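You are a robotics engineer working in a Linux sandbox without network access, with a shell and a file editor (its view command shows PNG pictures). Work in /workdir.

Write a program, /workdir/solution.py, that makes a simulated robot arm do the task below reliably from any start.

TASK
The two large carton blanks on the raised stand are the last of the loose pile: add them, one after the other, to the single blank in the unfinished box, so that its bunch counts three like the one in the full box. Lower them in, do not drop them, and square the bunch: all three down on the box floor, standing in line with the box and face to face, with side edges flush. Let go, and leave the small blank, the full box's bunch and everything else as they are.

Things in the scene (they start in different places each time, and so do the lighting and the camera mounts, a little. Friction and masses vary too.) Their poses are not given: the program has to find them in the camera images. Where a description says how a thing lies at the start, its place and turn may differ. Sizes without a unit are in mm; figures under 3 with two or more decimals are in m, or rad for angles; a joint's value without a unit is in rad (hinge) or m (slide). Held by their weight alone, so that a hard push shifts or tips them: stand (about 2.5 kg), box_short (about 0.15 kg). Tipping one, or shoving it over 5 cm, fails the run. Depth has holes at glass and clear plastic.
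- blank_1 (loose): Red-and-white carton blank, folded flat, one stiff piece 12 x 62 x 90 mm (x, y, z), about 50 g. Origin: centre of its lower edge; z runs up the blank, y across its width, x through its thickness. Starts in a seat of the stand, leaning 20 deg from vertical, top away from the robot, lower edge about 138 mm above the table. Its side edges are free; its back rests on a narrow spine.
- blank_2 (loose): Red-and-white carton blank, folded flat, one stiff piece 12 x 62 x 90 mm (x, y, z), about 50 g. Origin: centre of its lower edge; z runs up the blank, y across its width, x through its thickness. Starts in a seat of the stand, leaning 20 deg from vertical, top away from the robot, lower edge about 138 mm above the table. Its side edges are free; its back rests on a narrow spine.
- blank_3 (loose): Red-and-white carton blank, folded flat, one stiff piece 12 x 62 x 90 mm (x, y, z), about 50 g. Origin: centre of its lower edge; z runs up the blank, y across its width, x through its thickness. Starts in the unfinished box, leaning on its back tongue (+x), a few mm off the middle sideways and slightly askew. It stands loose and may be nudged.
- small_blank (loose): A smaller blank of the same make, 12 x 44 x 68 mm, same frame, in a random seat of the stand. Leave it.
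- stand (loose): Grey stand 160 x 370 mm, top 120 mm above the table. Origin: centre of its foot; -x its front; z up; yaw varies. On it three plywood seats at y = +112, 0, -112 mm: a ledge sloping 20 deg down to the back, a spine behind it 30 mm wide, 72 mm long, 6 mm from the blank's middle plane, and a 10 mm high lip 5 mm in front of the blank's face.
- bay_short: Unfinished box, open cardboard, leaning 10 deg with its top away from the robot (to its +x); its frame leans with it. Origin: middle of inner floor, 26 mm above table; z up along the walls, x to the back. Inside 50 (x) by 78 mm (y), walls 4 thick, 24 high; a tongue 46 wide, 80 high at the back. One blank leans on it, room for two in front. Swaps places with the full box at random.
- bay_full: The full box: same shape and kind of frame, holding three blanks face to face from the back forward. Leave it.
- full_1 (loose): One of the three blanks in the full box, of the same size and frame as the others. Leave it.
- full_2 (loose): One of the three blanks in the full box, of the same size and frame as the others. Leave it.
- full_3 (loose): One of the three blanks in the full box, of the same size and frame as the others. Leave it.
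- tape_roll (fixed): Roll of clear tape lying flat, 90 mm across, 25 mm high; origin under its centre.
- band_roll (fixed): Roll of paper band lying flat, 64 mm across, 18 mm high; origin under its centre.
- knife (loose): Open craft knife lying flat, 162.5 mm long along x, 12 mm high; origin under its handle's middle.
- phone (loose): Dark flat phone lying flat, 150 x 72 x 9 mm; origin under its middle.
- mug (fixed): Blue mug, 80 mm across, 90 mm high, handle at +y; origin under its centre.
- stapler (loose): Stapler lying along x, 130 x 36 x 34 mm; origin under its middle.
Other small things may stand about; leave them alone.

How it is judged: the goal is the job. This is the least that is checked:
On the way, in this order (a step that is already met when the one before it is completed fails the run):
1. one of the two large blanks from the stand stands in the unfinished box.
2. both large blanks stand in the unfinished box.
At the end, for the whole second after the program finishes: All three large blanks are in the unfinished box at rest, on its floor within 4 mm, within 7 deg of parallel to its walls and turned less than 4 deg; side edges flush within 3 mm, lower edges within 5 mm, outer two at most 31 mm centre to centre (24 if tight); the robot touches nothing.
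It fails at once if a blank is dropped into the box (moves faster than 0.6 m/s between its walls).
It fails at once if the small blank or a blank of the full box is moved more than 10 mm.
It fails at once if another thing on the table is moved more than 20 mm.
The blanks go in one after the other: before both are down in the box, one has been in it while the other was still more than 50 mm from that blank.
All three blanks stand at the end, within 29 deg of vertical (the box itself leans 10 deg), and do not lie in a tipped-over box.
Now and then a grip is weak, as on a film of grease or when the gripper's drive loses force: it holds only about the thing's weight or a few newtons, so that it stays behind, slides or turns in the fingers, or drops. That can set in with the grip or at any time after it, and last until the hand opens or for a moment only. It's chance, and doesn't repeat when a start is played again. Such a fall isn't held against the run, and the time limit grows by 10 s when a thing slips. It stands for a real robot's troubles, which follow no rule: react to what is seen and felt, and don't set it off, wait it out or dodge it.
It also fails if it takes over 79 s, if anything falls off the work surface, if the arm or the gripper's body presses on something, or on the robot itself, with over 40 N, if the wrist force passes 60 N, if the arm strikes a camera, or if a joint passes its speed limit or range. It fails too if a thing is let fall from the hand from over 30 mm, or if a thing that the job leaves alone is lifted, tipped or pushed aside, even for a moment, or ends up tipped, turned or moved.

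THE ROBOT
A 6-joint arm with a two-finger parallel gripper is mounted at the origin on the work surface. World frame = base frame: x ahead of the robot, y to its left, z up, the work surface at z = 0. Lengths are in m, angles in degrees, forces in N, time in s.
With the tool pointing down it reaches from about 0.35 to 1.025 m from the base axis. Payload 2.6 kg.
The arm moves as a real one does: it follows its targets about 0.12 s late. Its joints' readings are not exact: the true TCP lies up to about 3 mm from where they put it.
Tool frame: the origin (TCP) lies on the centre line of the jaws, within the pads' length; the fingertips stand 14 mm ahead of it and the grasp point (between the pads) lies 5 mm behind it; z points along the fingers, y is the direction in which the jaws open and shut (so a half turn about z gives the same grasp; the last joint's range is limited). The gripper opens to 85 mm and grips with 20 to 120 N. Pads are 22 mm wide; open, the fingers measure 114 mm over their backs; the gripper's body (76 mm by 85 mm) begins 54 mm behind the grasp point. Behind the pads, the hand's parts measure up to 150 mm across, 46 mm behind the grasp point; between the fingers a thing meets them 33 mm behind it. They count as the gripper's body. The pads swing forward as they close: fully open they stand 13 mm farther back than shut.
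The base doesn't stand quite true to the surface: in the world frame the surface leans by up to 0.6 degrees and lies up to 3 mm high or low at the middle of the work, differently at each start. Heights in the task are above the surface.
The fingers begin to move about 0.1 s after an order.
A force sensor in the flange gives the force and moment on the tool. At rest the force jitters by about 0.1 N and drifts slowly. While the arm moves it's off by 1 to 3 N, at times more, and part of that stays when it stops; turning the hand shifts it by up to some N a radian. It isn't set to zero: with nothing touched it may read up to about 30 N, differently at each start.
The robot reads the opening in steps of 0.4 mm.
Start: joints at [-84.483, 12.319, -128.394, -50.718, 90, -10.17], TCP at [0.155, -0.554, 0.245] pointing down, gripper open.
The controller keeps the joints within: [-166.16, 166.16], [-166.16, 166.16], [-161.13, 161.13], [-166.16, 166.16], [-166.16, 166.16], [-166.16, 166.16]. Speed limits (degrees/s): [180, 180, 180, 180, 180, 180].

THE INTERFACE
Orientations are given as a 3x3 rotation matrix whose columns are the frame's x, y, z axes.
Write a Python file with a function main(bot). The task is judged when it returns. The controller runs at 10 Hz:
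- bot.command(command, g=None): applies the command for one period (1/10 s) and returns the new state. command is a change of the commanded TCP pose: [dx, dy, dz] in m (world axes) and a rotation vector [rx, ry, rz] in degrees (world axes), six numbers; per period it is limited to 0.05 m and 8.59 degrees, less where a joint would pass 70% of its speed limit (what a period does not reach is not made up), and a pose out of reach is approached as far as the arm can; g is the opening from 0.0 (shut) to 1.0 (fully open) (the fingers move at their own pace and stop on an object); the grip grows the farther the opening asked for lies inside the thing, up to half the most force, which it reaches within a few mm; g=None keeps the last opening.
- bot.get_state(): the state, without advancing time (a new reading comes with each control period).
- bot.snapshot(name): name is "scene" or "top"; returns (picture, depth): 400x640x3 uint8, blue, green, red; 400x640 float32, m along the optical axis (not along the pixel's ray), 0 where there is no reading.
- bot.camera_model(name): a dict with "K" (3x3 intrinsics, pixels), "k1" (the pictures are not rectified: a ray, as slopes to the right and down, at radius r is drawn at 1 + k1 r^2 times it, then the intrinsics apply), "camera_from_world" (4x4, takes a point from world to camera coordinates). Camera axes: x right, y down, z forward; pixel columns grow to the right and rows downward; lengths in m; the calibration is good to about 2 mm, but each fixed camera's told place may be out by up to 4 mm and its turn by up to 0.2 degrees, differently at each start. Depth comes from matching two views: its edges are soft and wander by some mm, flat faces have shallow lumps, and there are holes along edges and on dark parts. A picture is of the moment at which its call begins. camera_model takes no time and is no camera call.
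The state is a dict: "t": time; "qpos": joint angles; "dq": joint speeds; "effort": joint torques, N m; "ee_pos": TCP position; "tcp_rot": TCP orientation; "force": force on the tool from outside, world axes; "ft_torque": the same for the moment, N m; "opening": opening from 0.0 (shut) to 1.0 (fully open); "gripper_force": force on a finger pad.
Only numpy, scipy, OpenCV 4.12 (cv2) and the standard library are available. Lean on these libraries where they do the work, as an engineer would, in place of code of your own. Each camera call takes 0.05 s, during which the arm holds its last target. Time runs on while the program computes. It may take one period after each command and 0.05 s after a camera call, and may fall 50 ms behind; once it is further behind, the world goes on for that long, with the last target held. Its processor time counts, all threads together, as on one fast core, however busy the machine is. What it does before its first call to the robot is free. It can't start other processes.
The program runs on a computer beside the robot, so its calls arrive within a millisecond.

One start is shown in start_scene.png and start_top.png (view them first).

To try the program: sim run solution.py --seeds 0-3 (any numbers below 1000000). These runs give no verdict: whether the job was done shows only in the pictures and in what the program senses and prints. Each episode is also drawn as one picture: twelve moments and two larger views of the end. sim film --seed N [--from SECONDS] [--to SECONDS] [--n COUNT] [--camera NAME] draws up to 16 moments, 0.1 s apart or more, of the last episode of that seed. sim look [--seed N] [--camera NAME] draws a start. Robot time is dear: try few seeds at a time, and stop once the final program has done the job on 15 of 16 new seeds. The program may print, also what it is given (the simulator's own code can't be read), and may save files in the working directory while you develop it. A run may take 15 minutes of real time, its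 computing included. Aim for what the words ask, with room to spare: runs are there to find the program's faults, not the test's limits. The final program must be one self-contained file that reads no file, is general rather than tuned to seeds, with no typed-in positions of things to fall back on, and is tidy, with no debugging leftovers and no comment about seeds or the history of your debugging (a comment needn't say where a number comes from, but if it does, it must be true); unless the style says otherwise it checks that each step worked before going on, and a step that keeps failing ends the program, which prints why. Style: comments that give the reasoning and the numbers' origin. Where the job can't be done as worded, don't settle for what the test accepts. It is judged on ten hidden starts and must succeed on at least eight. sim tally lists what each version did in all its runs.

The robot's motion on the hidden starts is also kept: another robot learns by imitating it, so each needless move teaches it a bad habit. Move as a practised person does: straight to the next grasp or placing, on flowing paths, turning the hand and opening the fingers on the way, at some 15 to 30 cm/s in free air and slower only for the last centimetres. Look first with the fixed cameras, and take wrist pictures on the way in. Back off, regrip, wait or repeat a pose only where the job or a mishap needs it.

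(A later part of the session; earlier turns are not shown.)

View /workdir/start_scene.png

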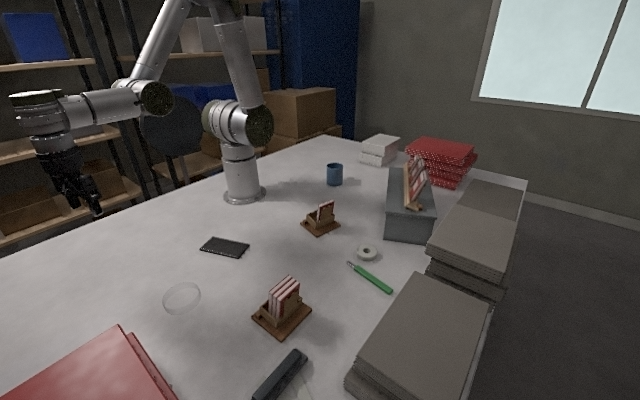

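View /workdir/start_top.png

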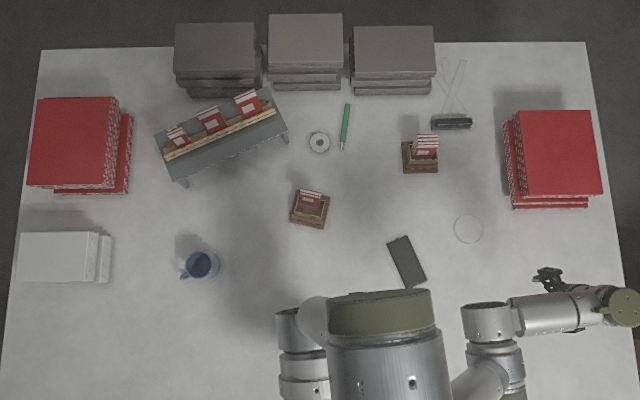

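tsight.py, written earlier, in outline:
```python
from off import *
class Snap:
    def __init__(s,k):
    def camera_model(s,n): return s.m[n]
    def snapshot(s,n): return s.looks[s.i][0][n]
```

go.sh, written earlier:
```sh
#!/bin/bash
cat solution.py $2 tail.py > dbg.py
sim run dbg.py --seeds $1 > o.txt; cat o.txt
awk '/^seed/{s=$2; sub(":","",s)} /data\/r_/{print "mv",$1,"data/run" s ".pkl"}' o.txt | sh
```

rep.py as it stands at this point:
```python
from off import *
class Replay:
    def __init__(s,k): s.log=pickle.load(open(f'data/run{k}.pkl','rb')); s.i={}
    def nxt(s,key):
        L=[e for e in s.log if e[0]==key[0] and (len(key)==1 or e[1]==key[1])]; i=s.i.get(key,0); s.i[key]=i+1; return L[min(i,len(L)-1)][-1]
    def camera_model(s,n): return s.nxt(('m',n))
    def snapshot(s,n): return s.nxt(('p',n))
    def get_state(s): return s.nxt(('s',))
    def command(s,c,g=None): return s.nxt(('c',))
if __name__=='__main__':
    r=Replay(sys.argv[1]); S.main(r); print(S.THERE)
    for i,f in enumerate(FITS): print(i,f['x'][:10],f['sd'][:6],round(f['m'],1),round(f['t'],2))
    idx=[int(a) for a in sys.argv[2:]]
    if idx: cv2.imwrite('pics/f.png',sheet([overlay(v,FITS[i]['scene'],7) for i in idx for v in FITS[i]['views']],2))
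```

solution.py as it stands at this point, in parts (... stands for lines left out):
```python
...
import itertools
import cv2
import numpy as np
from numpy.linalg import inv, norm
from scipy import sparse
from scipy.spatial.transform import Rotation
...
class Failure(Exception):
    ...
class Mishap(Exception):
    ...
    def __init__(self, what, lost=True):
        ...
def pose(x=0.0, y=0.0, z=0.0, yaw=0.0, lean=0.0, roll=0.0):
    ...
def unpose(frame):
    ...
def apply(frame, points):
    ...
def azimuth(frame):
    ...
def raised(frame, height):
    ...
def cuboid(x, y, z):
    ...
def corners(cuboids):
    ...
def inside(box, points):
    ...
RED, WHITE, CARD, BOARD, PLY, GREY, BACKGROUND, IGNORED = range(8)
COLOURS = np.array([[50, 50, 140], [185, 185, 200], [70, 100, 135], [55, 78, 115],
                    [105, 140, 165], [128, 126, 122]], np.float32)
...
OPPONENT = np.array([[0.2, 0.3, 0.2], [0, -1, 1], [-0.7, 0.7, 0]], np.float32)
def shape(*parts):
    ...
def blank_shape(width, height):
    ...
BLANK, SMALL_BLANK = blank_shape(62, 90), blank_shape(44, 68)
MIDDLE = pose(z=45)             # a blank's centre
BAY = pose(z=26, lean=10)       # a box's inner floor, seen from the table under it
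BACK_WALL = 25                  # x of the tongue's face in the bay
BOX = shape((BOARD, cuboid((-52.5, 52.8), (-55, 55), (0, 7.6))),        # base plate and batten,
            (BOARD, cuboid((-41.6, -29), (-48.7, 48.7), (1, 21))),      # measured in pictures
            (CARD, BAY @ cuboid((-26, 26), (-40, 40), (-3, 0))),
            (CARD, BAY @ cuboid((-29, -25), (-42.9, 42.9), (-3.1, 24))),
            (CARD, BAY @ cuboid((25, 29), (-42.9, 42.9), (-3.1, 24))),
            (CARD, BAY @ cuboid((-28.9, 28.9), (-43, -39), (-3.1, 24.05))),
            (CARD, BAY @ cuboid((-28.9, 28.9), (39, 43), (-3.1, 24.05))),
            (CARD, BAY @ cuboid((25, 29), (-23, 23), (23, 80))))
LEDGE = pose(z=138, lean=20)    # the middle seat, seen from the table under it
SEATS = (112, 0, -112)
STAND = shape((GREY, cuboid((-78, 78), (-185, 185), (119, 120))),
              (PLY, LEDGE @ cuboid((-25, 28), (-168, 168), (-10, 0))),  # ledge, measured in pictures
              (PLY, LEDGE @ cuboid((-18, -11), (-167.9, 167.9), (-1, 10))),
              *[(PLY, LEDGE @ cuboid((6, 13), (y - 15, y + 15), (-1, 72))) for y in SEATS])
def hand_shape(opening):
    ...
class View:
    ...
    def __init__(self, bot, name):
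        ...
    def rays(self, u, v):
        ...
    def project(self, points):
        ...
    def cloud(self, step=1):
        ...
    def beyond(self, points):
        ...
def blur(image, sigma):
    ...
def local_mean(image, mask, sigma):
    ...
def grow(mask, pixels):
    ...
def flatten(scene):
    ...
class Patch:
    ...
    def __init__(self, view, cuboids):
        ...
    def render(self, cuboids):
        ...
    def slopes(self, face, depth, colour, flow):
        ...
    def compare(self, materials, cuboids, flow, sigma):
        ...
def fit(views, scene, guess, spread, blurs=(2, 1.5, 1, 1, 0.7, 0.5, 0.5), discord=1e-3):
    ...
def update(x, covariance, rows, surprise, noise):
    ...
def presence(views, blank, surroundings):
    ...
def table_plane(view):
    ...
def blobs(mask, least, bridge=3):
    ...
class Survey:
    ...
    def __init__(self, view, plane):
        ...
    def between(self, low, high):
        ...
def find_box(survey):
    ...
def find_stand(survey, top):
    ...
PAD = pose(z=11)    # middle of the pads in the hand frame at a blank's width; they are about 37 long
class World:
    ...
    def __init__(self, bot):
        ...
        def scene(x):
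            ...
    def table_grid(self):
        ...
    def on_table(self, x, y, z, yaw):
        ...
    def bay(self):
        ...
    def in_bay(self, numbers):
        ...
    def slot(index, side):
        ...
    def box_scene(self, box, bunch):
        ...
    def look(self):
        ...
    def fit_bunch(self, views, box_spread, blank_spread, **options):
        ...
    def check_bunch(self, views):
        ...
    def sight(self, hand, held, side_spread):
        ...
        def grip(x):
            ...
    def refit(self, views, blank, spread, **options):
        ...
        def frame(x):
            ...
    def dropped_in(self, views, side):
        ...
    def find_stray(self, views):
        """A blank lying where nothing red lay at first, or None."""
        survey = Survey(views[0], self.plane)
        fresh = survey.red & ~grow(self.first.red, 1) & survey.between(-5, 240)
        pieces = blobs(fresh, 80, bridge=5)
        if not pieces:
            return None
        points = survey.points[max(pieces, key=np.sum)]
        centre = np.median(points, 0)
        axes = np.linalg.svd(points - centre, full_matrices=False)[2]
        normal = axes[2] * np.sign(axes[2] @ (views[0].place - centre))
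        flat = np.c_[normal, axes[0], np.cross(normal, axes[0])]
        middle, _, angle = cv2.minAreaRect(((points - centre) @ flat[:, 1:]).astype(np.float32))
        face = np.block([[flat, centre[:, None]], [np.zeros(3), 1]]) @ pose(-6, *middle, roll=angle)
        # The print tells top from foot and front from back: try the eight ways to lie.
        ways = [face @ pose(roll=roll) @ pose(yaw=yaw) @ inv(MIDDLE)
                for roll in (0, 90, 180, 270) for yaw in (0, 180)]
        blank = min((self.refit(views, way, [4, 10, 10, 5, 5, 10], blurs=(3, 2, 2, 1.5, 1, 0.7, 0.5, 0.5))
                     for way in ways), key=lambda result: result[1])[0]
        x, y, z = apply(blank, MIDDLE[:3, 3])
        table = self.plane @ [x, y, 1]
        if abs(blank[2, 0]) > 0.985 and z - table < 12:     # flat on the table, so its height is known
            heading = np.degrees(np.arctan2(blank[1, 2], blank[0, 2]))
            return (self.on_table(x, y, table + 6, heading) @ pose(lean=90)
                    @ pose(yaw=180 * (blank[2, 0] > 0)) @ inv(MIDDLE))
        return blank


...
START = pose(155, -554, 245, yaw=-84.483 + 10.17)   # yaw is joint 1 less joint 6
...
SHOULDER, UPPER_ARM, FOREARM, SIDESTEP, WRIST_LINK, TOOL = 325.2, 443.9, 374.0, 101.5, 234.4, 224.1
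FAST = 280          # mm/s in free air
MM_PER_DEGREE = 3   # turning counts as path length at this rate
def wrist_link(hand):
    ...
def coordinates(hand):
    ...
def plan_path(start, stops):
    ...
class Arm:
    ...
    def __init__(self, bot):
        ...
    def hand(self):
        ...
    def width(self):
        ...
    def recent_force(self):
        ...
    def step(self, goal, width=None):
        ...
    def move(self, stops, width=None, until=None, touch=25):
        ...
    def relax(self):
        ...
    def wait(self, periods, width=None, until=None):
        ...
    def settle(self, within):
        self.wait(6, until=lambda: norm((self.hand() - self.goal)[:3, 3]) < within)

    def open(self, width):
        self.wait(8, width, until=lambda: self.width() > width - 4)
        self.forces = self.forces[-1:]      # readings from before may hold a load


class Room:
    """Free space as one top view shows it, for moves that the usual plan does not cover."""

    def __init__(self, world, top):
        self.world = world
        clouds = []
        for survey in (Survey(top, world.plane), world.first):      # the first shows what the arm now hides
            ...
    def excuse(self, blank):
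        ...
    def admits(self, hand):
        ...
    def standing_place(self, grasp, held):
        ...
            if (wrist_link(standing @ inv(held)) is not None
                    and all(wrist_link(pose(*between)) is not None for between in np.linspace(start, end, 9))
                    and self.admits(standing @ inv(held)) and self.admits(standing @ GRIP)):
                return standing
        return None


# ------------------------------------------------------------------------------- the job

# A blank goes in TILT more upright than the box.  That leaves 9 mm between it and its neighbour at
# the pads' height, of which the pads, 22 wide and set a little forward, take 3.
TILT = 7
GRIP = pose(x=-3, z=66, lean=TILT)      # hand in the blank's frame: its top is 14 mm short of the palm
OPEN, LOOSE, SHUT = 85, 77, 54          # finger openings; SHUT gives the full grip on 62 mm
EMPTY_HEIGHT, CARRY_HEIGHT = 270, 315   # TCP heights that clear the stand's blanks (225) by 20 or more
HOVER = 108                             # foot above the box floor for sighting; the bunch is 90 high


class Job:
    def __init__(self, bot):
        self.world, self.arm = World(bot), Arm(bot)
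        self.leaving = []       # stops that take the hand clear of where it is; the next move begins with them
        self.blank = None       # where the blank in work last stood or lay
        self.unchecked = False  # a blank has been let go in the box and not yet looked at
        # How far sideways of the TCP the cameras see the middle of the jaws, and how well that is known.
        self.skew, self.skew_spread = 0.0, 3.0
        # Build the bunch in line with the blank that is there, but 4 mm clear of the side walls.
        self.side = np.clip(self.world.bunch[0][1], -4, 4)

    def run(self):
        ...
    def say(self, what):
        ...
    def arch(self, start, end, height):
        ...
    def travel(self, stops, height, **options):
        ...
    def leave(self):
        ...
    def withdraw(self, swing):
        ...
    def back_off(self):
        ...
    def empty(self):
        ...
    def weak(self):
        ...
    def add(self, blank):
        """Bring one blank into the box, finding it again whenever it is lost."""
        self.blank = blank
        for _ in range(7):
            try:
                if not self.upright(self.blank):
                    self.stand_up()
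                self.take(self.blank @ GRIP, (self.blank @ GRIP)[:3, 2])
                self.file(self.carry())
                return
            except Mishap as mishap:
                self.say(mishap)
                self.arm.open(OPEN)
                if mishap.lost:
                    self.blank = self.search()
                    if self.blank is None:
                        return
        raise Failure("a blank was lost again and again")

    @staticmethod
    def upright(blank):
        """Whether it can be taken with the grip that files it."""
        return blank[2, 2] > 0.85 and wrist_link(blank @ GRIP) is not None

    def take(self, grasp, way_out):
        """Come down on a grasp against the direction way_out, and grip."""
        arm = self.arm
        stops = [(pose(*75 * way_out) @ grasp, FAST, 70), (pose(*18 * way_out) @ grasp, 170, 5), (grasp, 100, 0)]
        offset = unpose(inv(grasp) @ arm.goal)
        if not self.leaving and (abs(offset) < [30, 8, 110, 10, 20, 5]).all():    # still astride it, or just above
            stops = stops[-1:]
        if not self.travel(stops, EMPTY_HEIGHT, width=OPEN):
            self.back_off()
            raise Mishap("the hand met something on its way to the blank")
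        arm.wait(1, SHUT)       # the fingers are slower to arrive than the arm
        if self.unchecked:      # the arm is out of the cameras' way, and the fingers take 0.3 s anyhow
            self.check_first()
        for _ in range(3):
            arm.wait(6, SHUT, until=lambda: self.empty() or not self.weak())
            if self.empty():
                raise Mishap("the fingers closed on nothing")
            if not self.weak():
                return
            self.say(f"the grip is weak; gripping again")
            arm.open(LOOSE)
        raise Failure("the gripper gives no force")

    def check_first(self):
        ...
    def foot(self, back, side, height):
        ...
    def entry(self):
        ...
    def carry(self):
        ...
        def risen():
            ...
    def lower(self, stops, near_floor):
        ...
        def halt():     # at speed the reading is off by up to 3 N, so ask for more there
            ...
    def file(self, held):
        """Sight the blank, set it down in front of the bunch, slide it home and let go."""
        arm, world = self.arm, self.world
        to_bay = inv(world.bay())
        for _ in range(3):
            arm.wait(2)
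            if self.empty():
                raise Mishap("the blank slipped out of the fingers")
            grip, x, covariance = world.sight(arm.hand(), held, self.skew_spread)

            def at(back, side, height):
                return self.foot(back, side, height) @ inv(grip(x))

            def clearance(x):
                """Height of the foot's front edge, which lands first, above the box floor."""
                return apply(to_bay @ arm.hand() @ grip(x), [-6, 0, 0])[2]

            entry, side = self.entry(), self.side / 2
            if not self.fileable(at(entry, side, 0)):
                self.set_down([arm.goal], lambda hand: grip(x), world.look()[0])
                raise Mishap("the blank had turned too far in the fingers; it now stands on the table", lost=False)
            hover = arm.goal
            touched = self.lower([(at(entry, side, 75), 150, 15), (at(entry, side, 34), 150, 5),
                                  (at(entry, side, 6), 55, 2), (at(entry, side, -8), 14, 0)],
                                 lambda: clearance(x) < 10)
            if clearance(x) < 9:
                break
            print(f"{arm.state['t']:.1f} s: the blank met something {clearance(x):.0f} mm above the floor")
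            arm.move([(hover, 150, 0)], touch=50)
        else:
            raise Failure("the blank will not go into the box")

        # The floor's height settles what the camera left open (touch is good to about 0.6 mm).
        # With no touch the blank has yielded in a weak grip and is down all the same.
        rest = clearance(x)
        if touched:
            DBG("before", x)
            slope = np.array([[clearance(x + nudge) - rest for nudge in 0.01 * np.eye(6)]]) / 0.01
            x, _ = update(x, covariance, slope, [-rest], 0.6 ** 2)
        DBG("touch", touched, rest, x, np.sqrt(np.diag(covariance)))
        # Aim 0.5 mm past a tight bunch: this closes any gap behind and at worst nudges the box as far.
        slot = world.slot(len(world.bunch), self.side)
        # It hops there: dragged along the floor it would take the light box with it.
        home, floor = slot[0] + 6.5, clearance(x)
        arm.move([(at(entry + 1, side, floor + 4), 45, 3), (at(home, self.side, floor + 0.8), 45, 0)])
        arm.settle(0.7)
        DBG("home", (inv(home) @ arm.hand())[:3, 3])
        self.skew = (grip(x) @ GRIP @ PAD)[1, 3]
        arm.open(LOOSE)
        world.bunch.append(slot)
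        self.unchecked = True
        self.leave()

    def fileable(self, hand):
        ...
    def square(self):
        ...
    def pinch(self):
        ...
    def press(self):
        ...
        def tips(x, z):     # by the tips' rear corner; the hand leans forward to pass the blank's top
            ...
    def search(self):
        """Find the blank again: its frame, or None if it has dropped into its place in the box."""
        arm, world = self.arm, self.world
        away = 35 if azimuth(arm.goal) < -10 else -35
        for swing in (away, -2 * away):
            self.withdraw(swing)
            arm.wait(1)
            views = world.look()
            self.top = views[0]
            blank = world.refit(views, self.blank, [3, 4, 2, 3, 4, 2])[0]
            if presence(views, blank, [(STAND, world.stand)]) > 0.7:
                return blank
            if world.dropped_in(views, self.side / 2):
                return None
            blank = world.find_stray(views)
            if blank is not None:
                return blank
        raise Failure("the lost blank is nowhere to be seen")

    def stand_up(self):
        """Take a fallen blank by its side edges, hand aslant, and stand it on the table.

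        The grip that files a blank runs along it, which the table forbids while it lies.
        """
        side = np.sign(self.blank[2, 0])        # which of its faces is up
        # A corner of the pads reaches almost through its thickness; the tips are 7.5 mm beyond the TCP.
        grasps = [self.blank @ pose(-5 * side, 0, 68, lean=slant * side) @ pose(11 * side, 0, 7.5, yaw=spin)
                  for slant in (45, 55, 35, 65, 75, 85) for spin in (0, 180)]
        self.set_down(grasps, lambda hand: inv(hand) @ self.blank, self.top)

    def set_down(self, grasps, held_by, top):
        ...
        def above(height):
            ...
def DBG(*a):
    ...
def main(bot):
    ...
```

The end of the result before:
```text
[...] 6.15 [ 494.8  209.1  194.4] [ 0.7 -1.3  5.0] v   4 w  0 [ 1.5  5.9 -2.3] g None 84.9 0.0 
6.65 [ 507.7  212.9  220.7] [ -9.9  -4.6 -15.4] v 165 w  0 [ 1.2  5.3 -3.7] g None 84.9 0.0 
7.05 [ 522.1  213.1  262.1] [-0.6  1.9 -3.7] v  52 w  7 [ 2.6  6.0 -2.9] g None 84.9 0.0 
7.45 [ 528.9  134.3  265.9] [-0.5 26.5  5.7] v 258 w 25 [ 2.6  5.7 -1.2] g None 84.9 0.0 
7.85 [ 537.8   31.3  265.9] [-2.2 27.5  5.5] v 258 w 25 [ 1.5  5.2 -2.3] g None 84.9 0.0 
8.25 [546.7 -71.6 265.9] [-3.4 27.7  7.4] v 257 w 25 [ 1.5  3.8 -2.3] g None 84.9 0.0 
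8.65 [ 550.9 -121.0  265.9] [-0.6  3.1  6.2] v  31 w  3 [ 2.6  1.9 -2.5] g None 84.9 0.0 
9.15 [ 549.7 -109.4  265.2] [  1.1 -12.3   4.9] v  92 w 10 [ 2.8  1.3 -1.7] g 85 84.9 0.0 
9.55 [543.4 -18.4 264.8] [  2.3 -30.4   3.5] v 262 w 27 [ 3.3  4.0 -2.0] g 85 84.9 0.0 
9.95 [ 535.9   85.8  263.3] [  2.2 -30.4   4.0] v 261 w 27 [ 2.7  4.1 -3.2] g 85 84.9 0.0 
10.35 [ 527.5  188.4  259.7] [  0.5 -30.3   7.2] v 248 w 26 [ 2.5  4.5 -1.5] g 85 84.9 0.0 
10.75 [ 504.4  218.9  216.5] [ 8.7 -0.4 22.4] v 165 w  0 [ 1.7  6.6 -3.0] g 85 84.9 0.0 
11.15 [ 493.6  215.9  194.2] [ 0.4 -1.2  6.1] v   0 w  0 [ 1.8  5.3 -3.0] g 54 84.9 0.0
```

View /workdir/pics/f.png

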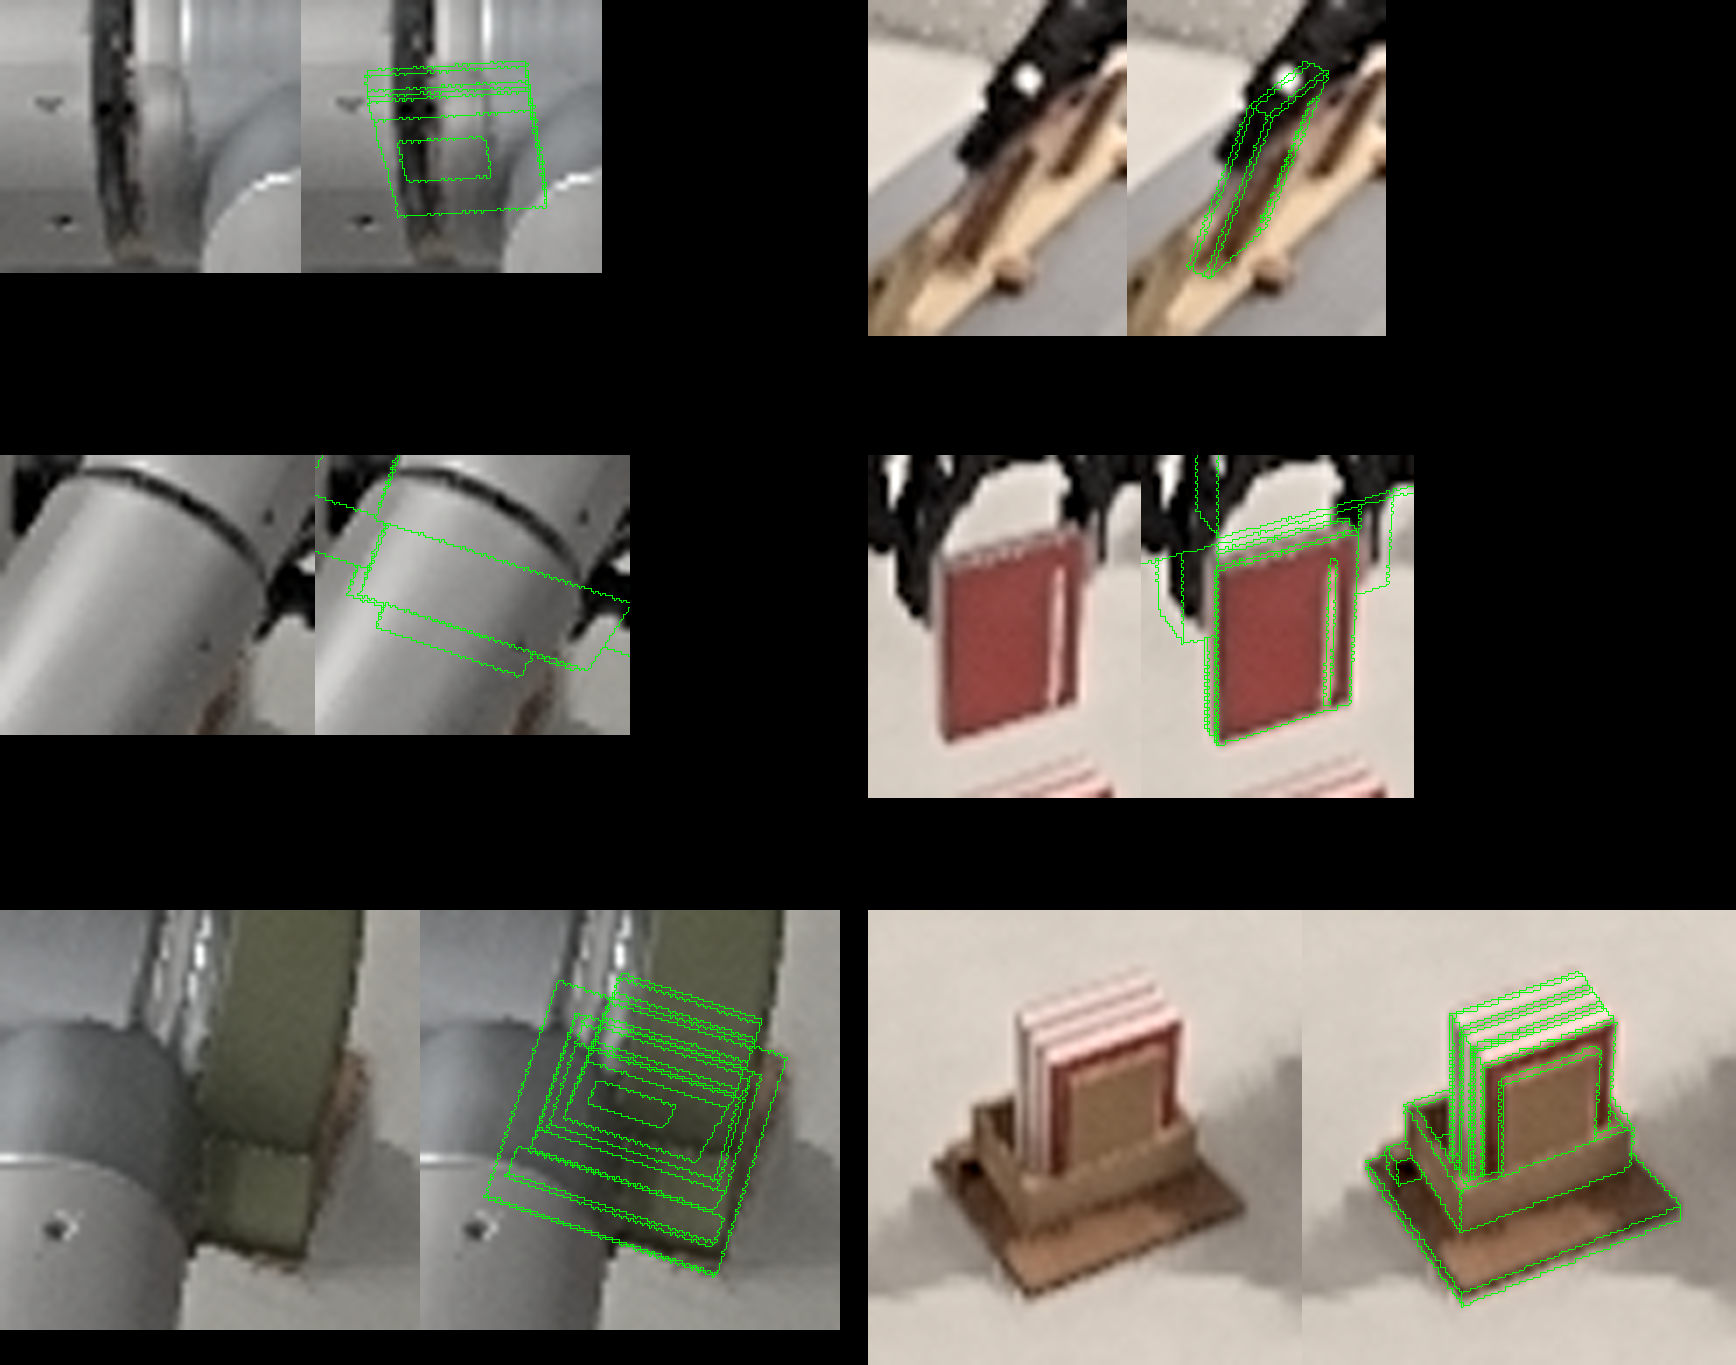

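```bash
cd /workdir; export OMP_NUM_THREADS=1 OPENBLAS_NUM_THREADS=1; sed -i '/DBG("home"/d' solution.py; wc solution.py; grep -n "^def \|^class \|    def " solution.py | awk '{printf "%s%s ",$1,$3}' | cut -c1-2500; echo
cat > tlost.py <<'E'
from tsight import *
ims=[]
for k in sys.argv[1:]:
    b=Snap(k); w=S.World(b); b.i=1; v=w.look(); B=w.find_stray(v); print(k,None if B is None else (S.unpose(B),B[2,:3]),[round(f['m'],1) for f in FITS[-8:]])
    r=[cv2.resize(a.bgr.astype(np.uint8),None,fx=1.3,fy=1.3) for a in v]
    if B is not None: r+=[sheet([overlay(a,[(S.BLANK,B)],4) for a in v])]
    ims+=r
cv2.imwrite('pics/f.png',sheet(ims,3))
E
python tlost.py 5 8 10
```

View /workdir/pics/f.png

```text
 1154  7526 57983 solution.py
26:class 30:class 33:__init__(self, 40:defy=0.0, 50:def 55:defpoints): 59:def 63:defheight): 68:defy, 76:def 81:defpoints): 96:def 100:defheight): 132:def 143:class 146:__init__(self, 154:rays(self, 162:project(self, 167:cloud(self, 173:beyond(self, 180:defsigma): 184:defmask, 190:defpixels): 194:def 199:class 202:__init__(self, 216:render(self, 234:slopes(self, 256:compare(self, 297:defscene, 325:defcovariance, 331:defblank, 351:def 363:defleast, 370:class 373:__init__(self, 381:between(self, 385:def 399:deftop): 428:class 431:__init__(self, 459:scene(x): 471:table_grid(self): 476:on_table(self, 479:bay(self): 482:in_bay(self, 486:slot(index, 490:box_scene(self, 494:look(self): 501:fit_bunch(self, 507:check_bunch(self, 515:sight(self, 524:grip(x): 548:refit(self, 550:frame(x): 555:dropped_in(self, 564:find_stray(self, 601:def 619:def 627:defstops): 658:class 661:__init__(self, 668:hand(self): 673:width(self): 676:recent_force(self): 680:step(self, 698:move(self, 710:relax(self): 716:wait(self, 723:settle(self, 726:open(self, 731:class 734:__init__(self, 748:excuse(self, 752:admits(self, 769:standing_place(self, 797:class 798:__init__(self, 808:run(self): 814:say(self, 819:arch(self, 840:travel(self, 846:leave(self): 850:withdraw(self, 858:back_off(self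): 861:empty(self): 864:weak(self): 869:add(self, 889:upright(blank): 893:take(self, 916:check_first(self): 924:foot(self, 928:entry(self): 934:carry(self): 939:risen(): 955:lower(self, 959:halt(): 968:file(self, 978:at(back, 981:clearance(x): 1020:fileable(self, 1026:square(self): 1052:pinch(self): 1072:press(self): 1076:tips(x, 1088:search(self): 1107:stand_up(self): 1118:set_down(self, 1133:above(height): 1146:def 1150:def 

5 (array([599.6,   5.2,   5.2, -86.9, -89.5,  -9.4]), array([ 1., -0.,  0.])) [np.float64(14.8), np.float64(15.3), np.float64(18.5), np.float64(18.5), np.float64(13.4), np.float64(14.9), np.float64(18.8), np.float64(15.6)]
8 (array([ 648.4, -192.4,    3.2, -153. ,   89.8,  -12.4]), array([-1., -0.,  0.])) [np.float64(17.0), np.float64(15.6), np.float64(18.5), np.float64(16.9), np.float64(17.6), np.float64(16.6), np.float64(18.4), np.float64(11.8)]
10 (array([ 528.1, -104. ,   13.4,   -9.9,  -72.7,  -85.1]), array([ 1. , -0.3,  0. ])) [np.float64(12.9), np.float64(13.0), np.float64(9.4), np.float64(12.8), np.float64(13.1), np.float64(13.3), np.float64(12.5), np.float64(12.5)]
```

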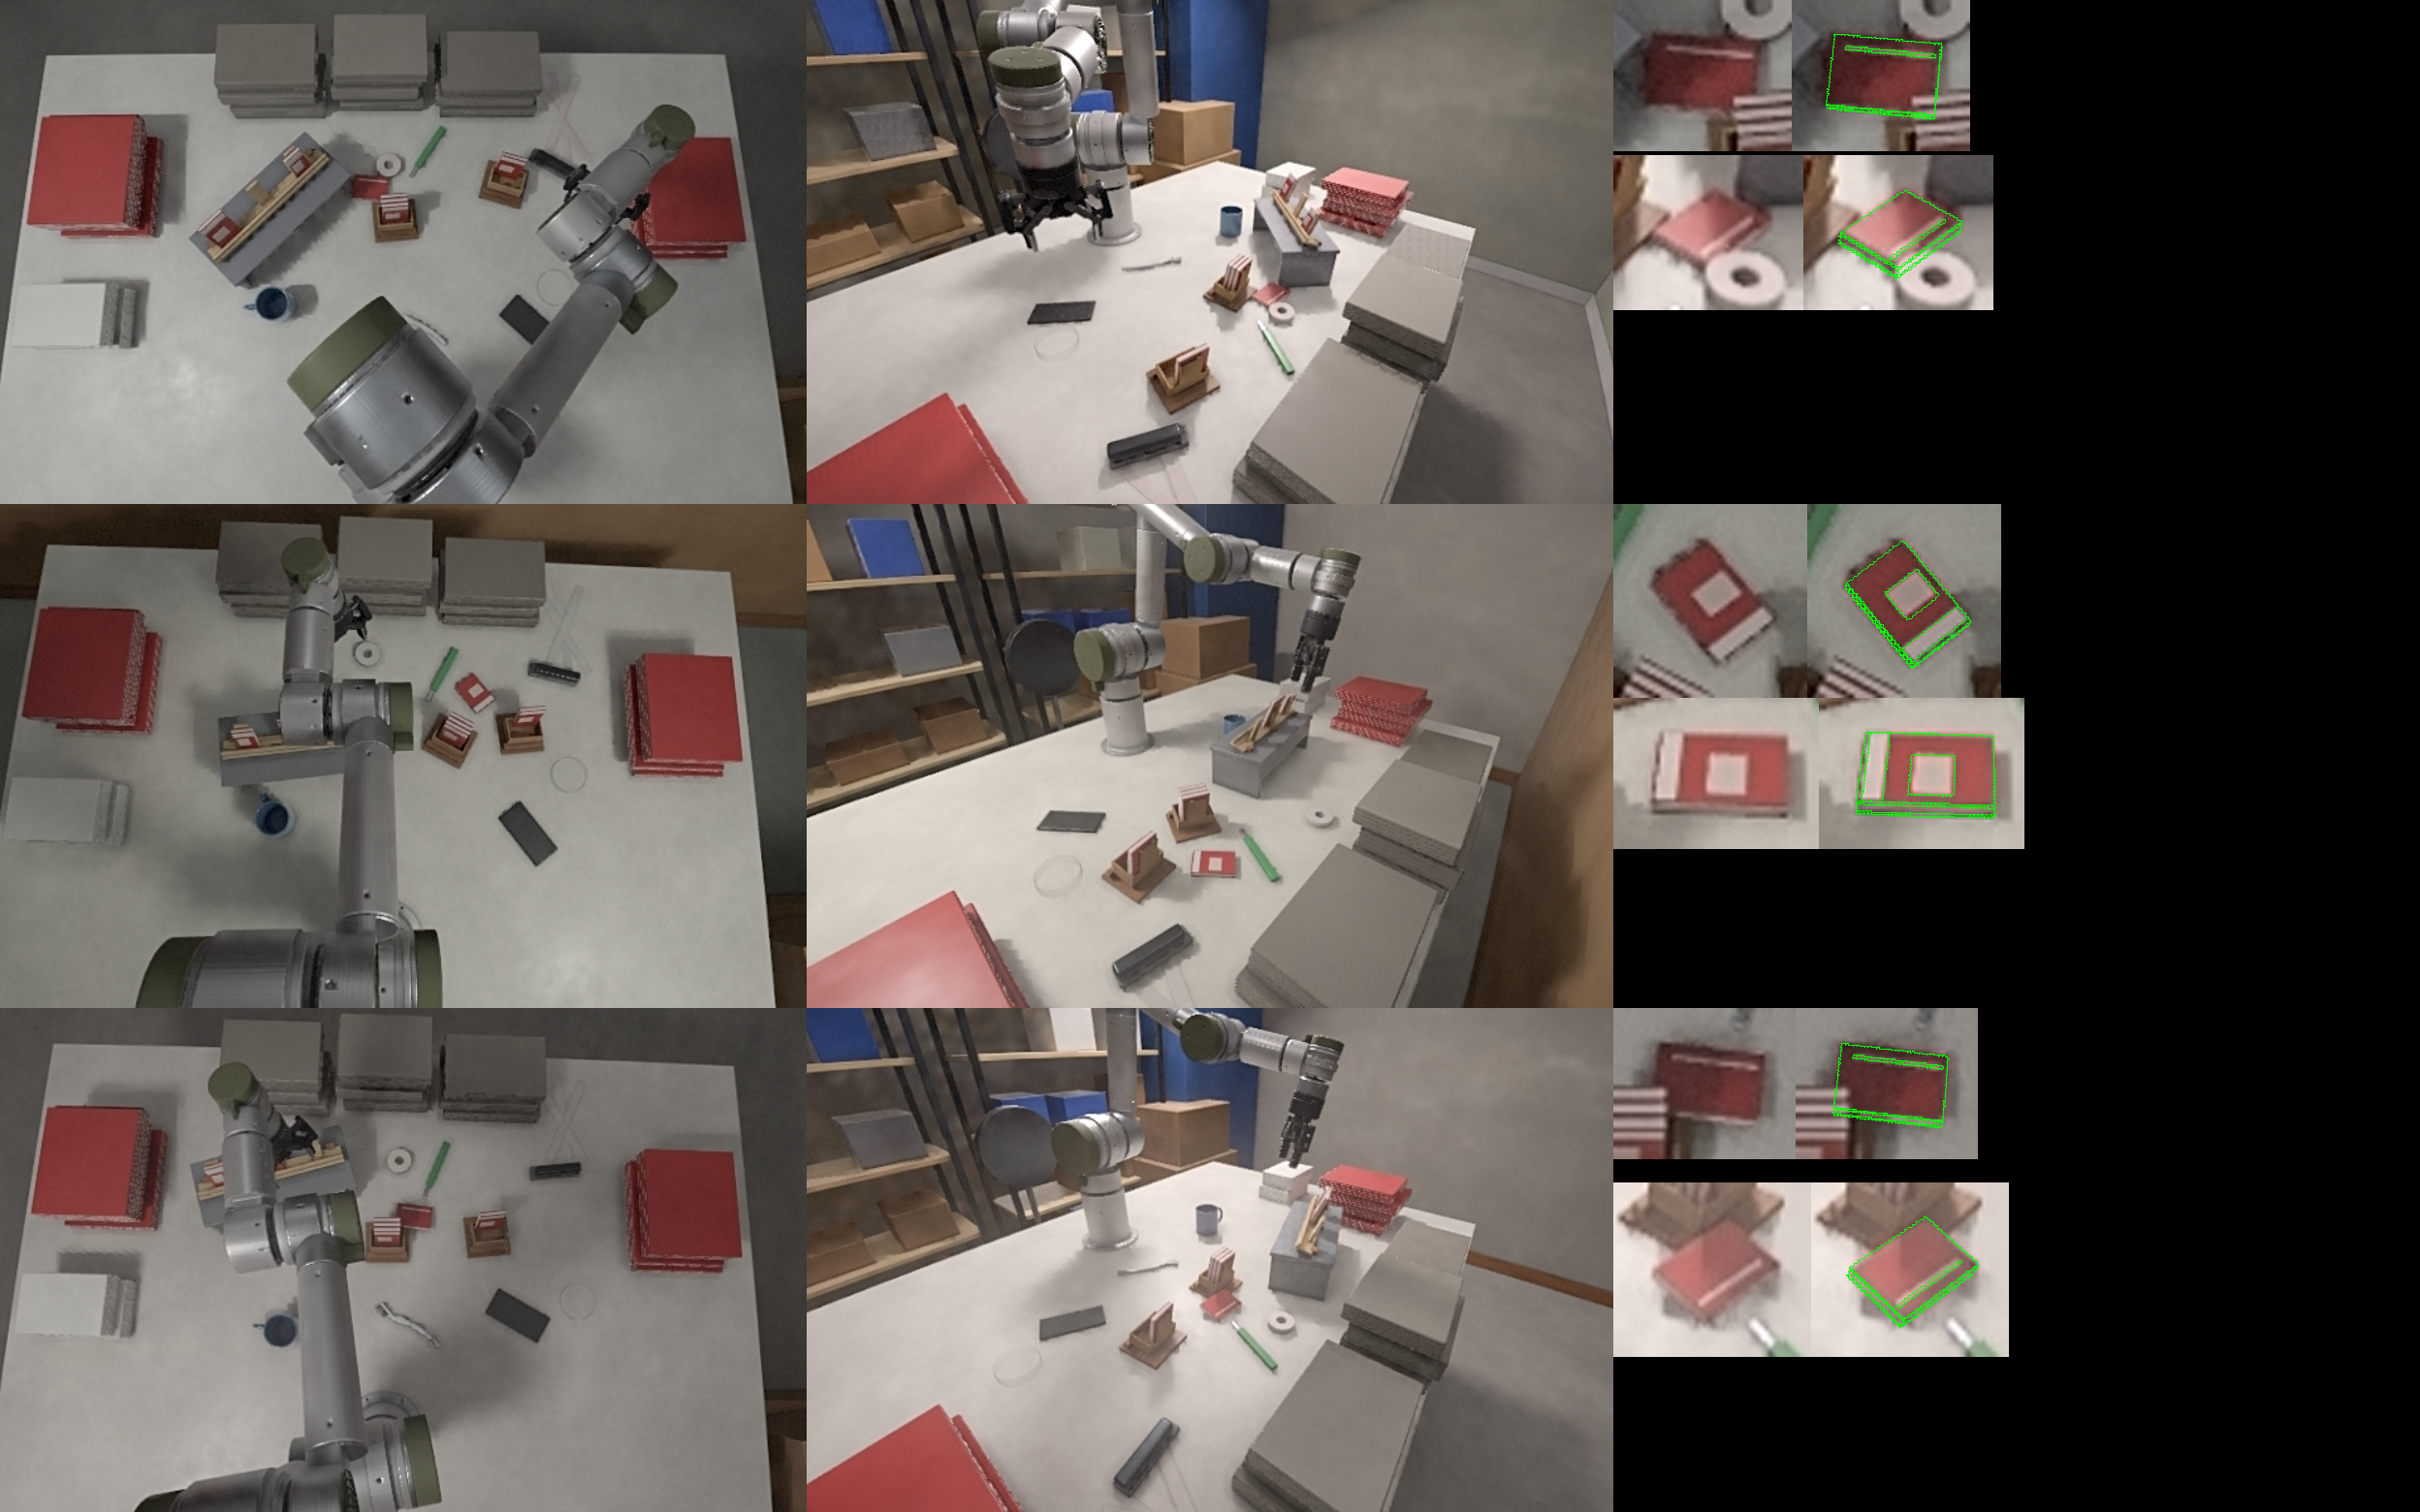

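```bash
cd /workdir; export OMP_NUM_THREADS=1 OPENBLAS_NUM_THREADS=1; cat > troom.py <<'E'
from tsight import *
from solution import *
for k in sys.argv[1:]:
    b=Snap(k); w=S.World(b); b.i=1; v=w.look(); B=w.find_stray(v); room=Room(w,v[0]); room.excuse(B); print(k,len(room.spots),len(room.things))
    side=np.sign(B[2,0])
    for slant in (35,45,55,65,75,85):
      for spin in(0,180):
        g=B@pose(-5*side,0,68,lean=slant*side)@pose(11*side,0,7.5,yaw=spin); link=wrist_link(g)
        parts=g@hand_shape(OPEN)[1]; t=time.process_time(); sp=room.standing_place(g,inv(g)@B)
        print(slant,spin,link is not None,[[int(inside(pose(z=z)@p,room.things).sum()) for p in parts] for z in (0,40,80)],room.admits(g),sp is not None,round(time.process_time()-t,2))
E
python troom.py 5 10
```

```text
5 256 51329
35 0 True [[0, 0, 24, 206, 804], [0, 0, 206, 757, 479], [0, 0, 163, 610, 215]] False True 0.13
35 180 True [[0, 0, 24, 206, 804], [0, 0, 206, 757, 479], [0, 0, 163, 610, 215]] False True 0.13
45 0 True [[0, 0, 31, 480, 770], [0, 0, 230, 738, 368], [0, 0, 28, 161, 155]] False True 0.18
45 180 True [[0, 0, 31, 480, 770], [0, 0, 230, 738, 368], [0, 0, 28, 161, 155]] False True 0.18
55 0 True [[0, 0, 33, 523, 633], [0, 0, 186, 450, 149], [0, 0, 3, 0, 0]] False True 0.15
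55 180 True [[0, 0, 33, 523, 633], [0, 0, 186, 450, 149], [0, 0, 3, 0, 0]] False True 0.14
65 0 True [[0, 0, 20, 396, 82], [0, 0, 60, 190, 0], [0, 0, 0, 0, 0]] False True 0.22
65 180 True [[0, 0, 20, 396, 82], [0, 0, 60, 190, 0], [0, 0, 0, 0, 0]] False True 0.15
75 0 True [[0, 0, 6, 165, 0], [0, 0, 5, 69, 0], [0, 0, 0, 0, 0]] False True 0.14
75 180 True [[0, 0, 6, 165, 0], [0, 0, 5, 69, 0], [0, 0, 0, 0, 0]] False True 0.1
85 0 True [[1, 0, 0, 39, 0], [0, 0, 0, 16, 0], [0, 0, 0, 0, 0]] False True 0.29
85 180 True [[0, 1, 0, 39, 0], [0, 0, 0, 16, 0], [0, 0, 0, 0, 0]] False False 0.12
10 160 49593
35 0 True [[1, 8, 34, 9, 803], [0, 24, 84, 41, 168], [0, 0, 0, 3, 4]] False True 0.07
35 180 True [[8, 1, 34, 9, 803], [24, 0, 84, 41, 168], [0, 0, 0, 3, 4]] False True 0.08
45 0 True [[1, 8, 53, 3, 264], [0, 30, 57, 0, 7], [0, 0, 0, 1, 0]] False True 0.08
45 180 True [[8, 1, 53, 3, 264], [30, 0, 57, 0, 7], [0, 0, 0, 1, 0]] False True 0.07
55 0 True [[1, 11, 82, 3, 5], [0, 26, 31, 0, 1], [0, 0, 0, 0, 0]] False True 0.09
55 180 True [[11, 1, 82, 3, 5], [26, 0, 31, 0, 1], [0, 0, 0, 0, 0]] False True 0.08
65 0 True [[0, 10, 69, 2, 0], [0, 16, 8, 0, 0], [0, 0, 0, 0, 0]] False True 0.08
65 180 True [[10, 0, 69, 2, 0], [16, 0, 8, 0, 0], [0, 0, 0, 0, 0]] False True 0.07
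75 0 True [[0, 10, 41, 1, 0], [0, 0, 0, 0, 0], [0, 0, 0, 0, 0]] False True 0.08
75 180 True [[10, 0, 41, 1, 0], [0, 0, 0, 0, 0], [0, 0, 0, 0, 0]] False True 0.08
85 0 True [[0, 8, 12, 0, 0], [0, 0, 0, 0, 0], [0, 0, 0, 0, 0]] False True 0.11
85 180 True [[8, 0, 12, 0, 0], [0, 0, 0, 0, 0], [0, 0, 0, 0, 0]] False False 0.09
```

```bash
cd /workdir; export OMP_NUM_THREADS=1 OPENBLAS_NUM_THREADS=1; python - <<'E'
s=open('solution.py').read()
def rep(a,b):
    global s
    assert a in s,a
    s=s.replace(a,b)
def between(a,b,new):
    global s
    i=s.index(a); j=s.index(b,i); s=s[:i]+new+s[j:]
between("class Room:","# ------------------------------------------------------------------------------- the job",'''# ------------------------------------------------------------------------------ grasps

# A blank goes in TILT more upright than the box.  That leaves 9 mm between it and its neighbour at
# the pads' height, of which the pads, 22 wide and set a little forward, take 3.
TILT = 7
GRIP = pose(x=-3, z=66, lean=TILT)      # hand in the blank's frame: its top is 14 mm short of the palm
OPEN, LOOSE, SHUT = 85, 78, 54          # finger openings; SHUT gives the full grip on 62 mm
EMPTY_HEIGHT, CARRY_HEIGHT = 270, 315   # TCP heights that clear the stand's blanks (225) by 20 or more


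def slant_grip(up, along, slant, spin=0):
    """The hand on a lying blank, in the blank's frame: from its face x = 6 * up, `along` from its foot.

    slant is the angle to the blank's length (90: square to the face).  The pads' lower corner,
    11 mm aside and 7.5 ahead of the TCP, stops 1 mm short of the under face.
    """
    corner = 11 * up * (1 if slant <= 90 else -1)
    return pose(-5 * up, 0, along, lean=slant * up) @ pose(corner, 0, 7.5, yaw=spin)


class Room:
    """Free space around a stray blank as one top view shows it, for planning how to stand it up."""

    def __init__(self, world, top, blank):
        self.world, self.blank = world, blank
        clouds = []
        for survey in (Survey(top, world.plane), world.first):      # the first shows what the arm now hides
            mask = survey.between(8, 245)
            xy = survey.points[mask][:, :2]
            # Lowered by 6 mm: depth is that rough, and fingertips must come near what the blank lies on.
            clouds.append(np.c_[xy, survey.height[mask] + xy @ world.plane[:2] + world.plane[2] - 6])
        things = np.concatenate(clouds)[::3]
        self.things = things[~inside(blank @ cuboid((-17, 17), (-39, 39), (-10, 100)), things)]
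        # A spot is free if bare table is seen all round it; holes in the depth may be clear tape.
        disc = np.array([(x, y, 0) for x in range(-55, 56, 5) for y in range(-55, 56, 5) if np.hypot(x, y) <= 55])
        spots = world.table_grid()
        self.spots = spots[(abs(top.beyond(spots[:, None] + disc)) < 8).mean(1) > 0.96]

    def admits(self, hand):
        """Whether the open hand and the wrist can come straight down to this pose."""
        for height in (0, 40, 80, 130, 190):
            link = wrist_link(pose(z=height) @ hand)
            if link is None:
                return False
            parts = pose(z=height) @ hand @ hand_shape(LOOSE)[1]
            bulk = corners(parts[2:]).reshape(-1, 3)
            if (bulk[:, 2] - np.c_[bulk[:, :2], np.ones(len(bulk))] @ self.world.plane).min() < 6:
                return False
            near = self.things[norm(self.things - link[0], axis=1) < 320]
            hits = sum(inside(part, near).sum() for part in parts)
            hits += sum((norm(near - point, axis=1) < 70).sum() for point in np.linspace(*link, 5))
            if hits > 2:
                return False
        return True

    def place(self, grip, rest, next_grip):
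        """The nearest free pose, resting like `rest`, to put the blank with one grip and take it with the next."""
        start = coordinates(raised(self.blank @ grip, CARRY_HEIGHT))
        options = []
        for spot in self.spots[np.argsort(norm(self.spots - self.blank[:3, 3], axis=1))[:240:8]]:
            for yaw in range(-180, 180, 20):
                place = self.world.on_table(*spot, yaw) @ rest
                if wrist_link(place @ grip) is not None:
                    end = coordinates(raised(place @ grip, CARRY_HEIGHT))
                    options.append((norm((end - start) * [1, 1, 1, 2, 2, 2]), place, end))
        for _, place, end in sorted(options, key=lambda option: option[0]):
            if (all(wrist_link(pose(*between)) is not None for between in np.linspace(start, end, 9))
                    and self.admits(place @ grip) and self.admits(place @ next_grip)):
                return place
        return None

    def plan(self):
        """(grip, place): stand the blank up if its top end can be had, else lay it in the clear first."""
        up = np.sign(self.blank[2, 0])
        lying = pose(z=6, lean=-90 * up) @ inv(MIDDLE)
        for slants, alongs, rest, next_grip in (((45, 55, 35, 65, 75), (68, 56, 80), np.eye(4), GRIP),
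                                                ((90, 110, 70, 130), (45, 25, 65, 12), lying, slant_grip(up, 68, 45))):
            for slant, along, spin in itertools.product(slants, alongs, (0, 180)):
                grip = slant_grip(up, along, slant, spin)
                place = self.place(grip, rest, next_grip) if self.admits(self.blank @ grip) else None
                if place is not None:
                    return grip, place
        raise Failure("there is no room to take the fallen blank")


''')
between("# A blank goes in TILT more upright than the box.  That leaves 9 mm between it and its neighbour at\n# the pads' height, of which the pads, 22 wide and set a little forward, take 3.\nTILT = 7\nGRIP = pose(x=-3, z=66, lean=TILT)      # hand in the blank's frame: its top is 14 mm short of the palm\nOPEN, LOOSE, SHUT = 85, 77","HOVER = 108","")
between("                if not self.upright(self.blank):","            except Mishap",'''                if self.upright(self.blank):
                    self.take(self.blank @ GRIP, (self.blank @ GRIP)[:3, 2], OPEN)
                    self.file(self.carry())
                    return
                grip, place = Room(self.world, self.top, self.blank).plan()
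                self.take(self.blank @ grip, np.array([0, 0, 1]), LOOSE)
                self.set_down(grip, place)
''')
rep("for _ in range(7):","for _ in range(8):")
rep("def take(self, grasp, way_out):","def take(self, grasp, way_out, width):")
rep("EMPTY_HEIGHT, width=OPEN):","EMPTY_HEIGHT, width=width):")
rep("                self.arm.open(OPEN)\n","                self.arm.open(LOOSE)\n")
rep('''                self.set_down([arm.goal], lambda hand: grip(x), world.look()[0])
''','''                place = Room(world, world.look()[0], arm.goal @ grip(x)).place(inv(grip(x)), np.eye(4), GRIP)
                if place is None:
                    raise Failure("the blank has turned in the fingers and there is no room to take it anew")
                self.set_down(inv(grip(x)), place)
''')
between("    def stand_up(self):","def DBG",'''    def set_down(self, grip, place):
        """Put the blank, held by this grip, on the table by touch and let go."""
        arm = self.arm

        def above(height):
            return pose(z=height) @ place @ grip
        # Turn it high up, where neither it nor the slanting hand can sweep anything away.
        if not arm.move([(raised(arm.goal, CARRY_HEIGHT), FAST, 90), (raised(above(0), CARRY_HEIGHT), FAST, 90),
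                         (above(20), FAST, 0)], until=self.empty):
            raise Mishap("the blank was lost on its way to the table")
        arm.wait(3)
        self.lower([(above(8), 50, 2), (above(-10), 14, 0)], lambda: True)
        self.blank = place
        arm.open(LOOSE)
        self.leave()


''')
rep('''            blank = world.refit(views, self.blank, [3, 4, 2, 3, 4, 2])[0]
            if presence(views, blank, [(STAND, world.stand)]) > 0.7:
                return blank
''','''            blank = world.refit(views, self.blank, [3, 4, 2, 3, 4, 2])[0]
            if self.upright(blank) and presence(views, blank, [(STAND, world.stand)]) > 0.7:
                return blank
''')
rep('''        """A blank lying where nothing red lay at first, or None."""
        survey = Survey(views[0], self.plane)
        fresh = survey.red & ~grow(self.first.red, 1) & survey.between(-5, 240)
''','''        """A blank outside the bunch that lies where none lay at first, or None."""
        survey = Survey(views[0], self.plane)
        change = abs(survey.height - self.first.height)     # NaN at holes, which pass the second test
        fresh = survey.red & survey.between(-5, 240) & ((change > 20) | ~(change < 6) & ~self.first.red)
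        front = self.slot(len(self.bunch) - 1, 0)[0] - 6
        fresh &= ~inside(self.bay() @ cuboid((front - 7, 35), (-45, 45), (-5, 97)), survey.points)
''')
rep('''print(f"{arm.state['t']:.1f} s: the blank met''','''self.say(f"the blank met''')
rep('self.say(f"the grip is weak','self.say("the grip is weak')
rep("        self.unchecked = False  #","        self.top = None         # the top view in which it was last searched for\n        self.unchecked = False  #")
open('solution.py','w').write(s)
E
cat > troom.py <<'E'
from tsight import *
from solution import *
for k in sys.argv[1:]:
    b=Snap(k); w=S.World(b); b.i=1; v=w.look(); B=w.find_stray(v); t=time.process_time(); g,p=Room(w,v[0],B).plan(); print(k,unpose(B),unpose(B@g),unpose(p@g),p[2,2],time.process_time()-t)
E
python troom.py 5 8 10 && ./go.sh 5,8,10 d1.py | grep -v drawn
```

```text
5 [599.4   5.    5.2 -86.9 -89.5  -9.5] [605.4  58.7   8.2 -96.4   0.5  -0.1] [418.4  48.8   8.2 -80.    0.5   0.1] 0.008234715025740184 0.6060531630000001
8 [ 648.4 -192.5    3.2 -153.    89.8  -12.4] [ 608.8 -225.    10.8 -140.6   34.8   -0. ] [ 407.1 -297.4   49.3 -160.   -55.2    0. ] 0.9999955266611602 0.22925214800000004
10 [ 527.4 -103.8   14.6   -8.5  -71.3  -87. ] [531.5 -70.1  17.5 -95.7   1.  -18.7] [ 471.6 -147.1    8.7 -140.    -0.1   -0.4] -0.0010433745777648897 0.30927513999999956
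seed 5: ran (11.97 s, 1.48 s of it while the program computed)
  peaks (forces smoothed over 0.04 s; joint_speed as a share of its limit): {'wrist_N': 7.55, 'joint_speed': 0.19}
  printed:
    start [[18.9  5.5 45.   1.1 -0.  -0. ]] [ 612.2 -294.4   -3.3  -17.2]
    INJECT 7.025 [579.9  75.  309.7]
    7.4 s: the blank slipped out of the fingers
    Stopped: there is no room to take the fallen blank
    data/r_1799215485493450020.pkl
seed 8: ran (57.12 s, 1.82 s of it while the program computed)
  peaks (forces smoothed over 0.04 s; joint_speed as a share of its limit): {'wrist_N': 13.1, 'joint_speed': 0.5}
  printed:
    start [[18.9 -1.7 45.  -0.   0.2 -0.1]] [ 513.  -335.1   -2.2    8.9]
    INJECT 5.9917 [ 517.5 -138.9  303.8]
    6.4 s: the blank slipped out of the fingers
    before [ 1.7 -0.3 -2.7 -0.1  0.6 -0. ]
    touch True -2.5 [ 3.3 -1.9 -0.5  0.1  0.7  0. ] [1.3 1.4 1.7 0.5 0.4 0.5]
    first [[19.7 -3.8 44.7  0.1 -0.5  0.1]
     [ 7.6  1.7 45.1 -0.  -0.5 -0.4]] -1.7 [ 517.4 -336.6   -2.2    5.5]
    before [-2.1 -1.3 -6.1  0.   1.  -0.2]
    touch True -2.8 [-0.7 -2.5 -3.9  0.2  0.9 -0.4] [0.9 0.8 1.3 0.4 0.5 0.5]
    final [[15.7 -2.1 44.4 -0.4 -0.9  0.1]
     [ 5.1 -0.9 45.5 -0.7 -2.2 -0.5]
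     [-4.6 -2.2 44.9 -0.7 -4.1 -0.8]] [ 523.8 -334.    -2.2    1.8]
    41.1 s: not yet square; outer centres 20.3 mm apart, side edges within 1.4 mm, lower edges within 1.1 mm, turned 0.7 deg, leaning 4.1 deg
    final [[13.  -0.7 42.8 -0.1 -0.4 -0.6]
     [ 4.5 -1.3 45.4 -0.8 -3.3 -0.2]
     [-5.  -2.6 43.8 -0.8 -5.5 -1.8]] [ 529.1 -334.    -2.2    1.5]
    46.8 s: not yet square; outer centres 18.0 mm apart, side edges within 1.9 mm, lower edges within 2.6 mm, turned 0.8 deg, leaning 5.5 deg
    Stopped: the front blank is not seen standing in the box
    data/r_1799215540124226995.pkl
seed 10: ran (48.38 s, 2.77 s of it while the program computed)
  peaks (forces smoothed over 0.04 s; joint_speed as a share of its limit): {'wrist_N': 25.24, 'joint_speed': 0.7}
  printed:
    start [[18.7  1.  45.   1.2 -0.2  0. ]] [ 489.  -247.6   -0.4    7. ]
    INJECT 6.6083 [586.8 -34.3 303.6]
    7.0 s: the blank slipped out of the fingers
    14.4 s: the blank was lost on its way to the table
    before [-0.8 -0.2  0.4 -0.5 -1.5  0.1]
    touch True 2.2 [-1.6  1.2 -1.6 -0.5 -1.3  0.2] [1.1 1.6 2.  0.5 0.7 0.6]
    first [[18.9  1.3 45.   0.5 -0.1 -0. ]
     [ 6.8  0.9 45.3  0.  -0.1 -0.1]] 1.0 [ 490.3 -247.4   -0.4    6.8]
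    before [-1.1 -0.3 -1.8  0.3 -2.   0.2]
    touch True 0.8 [-1.3  0.  -2.4  0.3 -1.8  0.3] [0.8 0.9 1.4 0.5 0.8 0.6]
    final [[18.8  1.2 44.9  0.5 -0.3 -0.1]
     [ 6.7  1.2 45.3  0.3 -0.2 -0.1]
     [-5.3  1.3 45.2  0.3 -0.1 -0.1]] [ 491.4 -247.5   -0.4    6.4]
    46.8 s: done; outer centres 24.0 mm apart, side edges within 0.2 mm, lower edges within 0.4 mm, turned 0.5 deg, leaning 0.3 deg
    data/r_1799215529992835738.pkl
3 run
```

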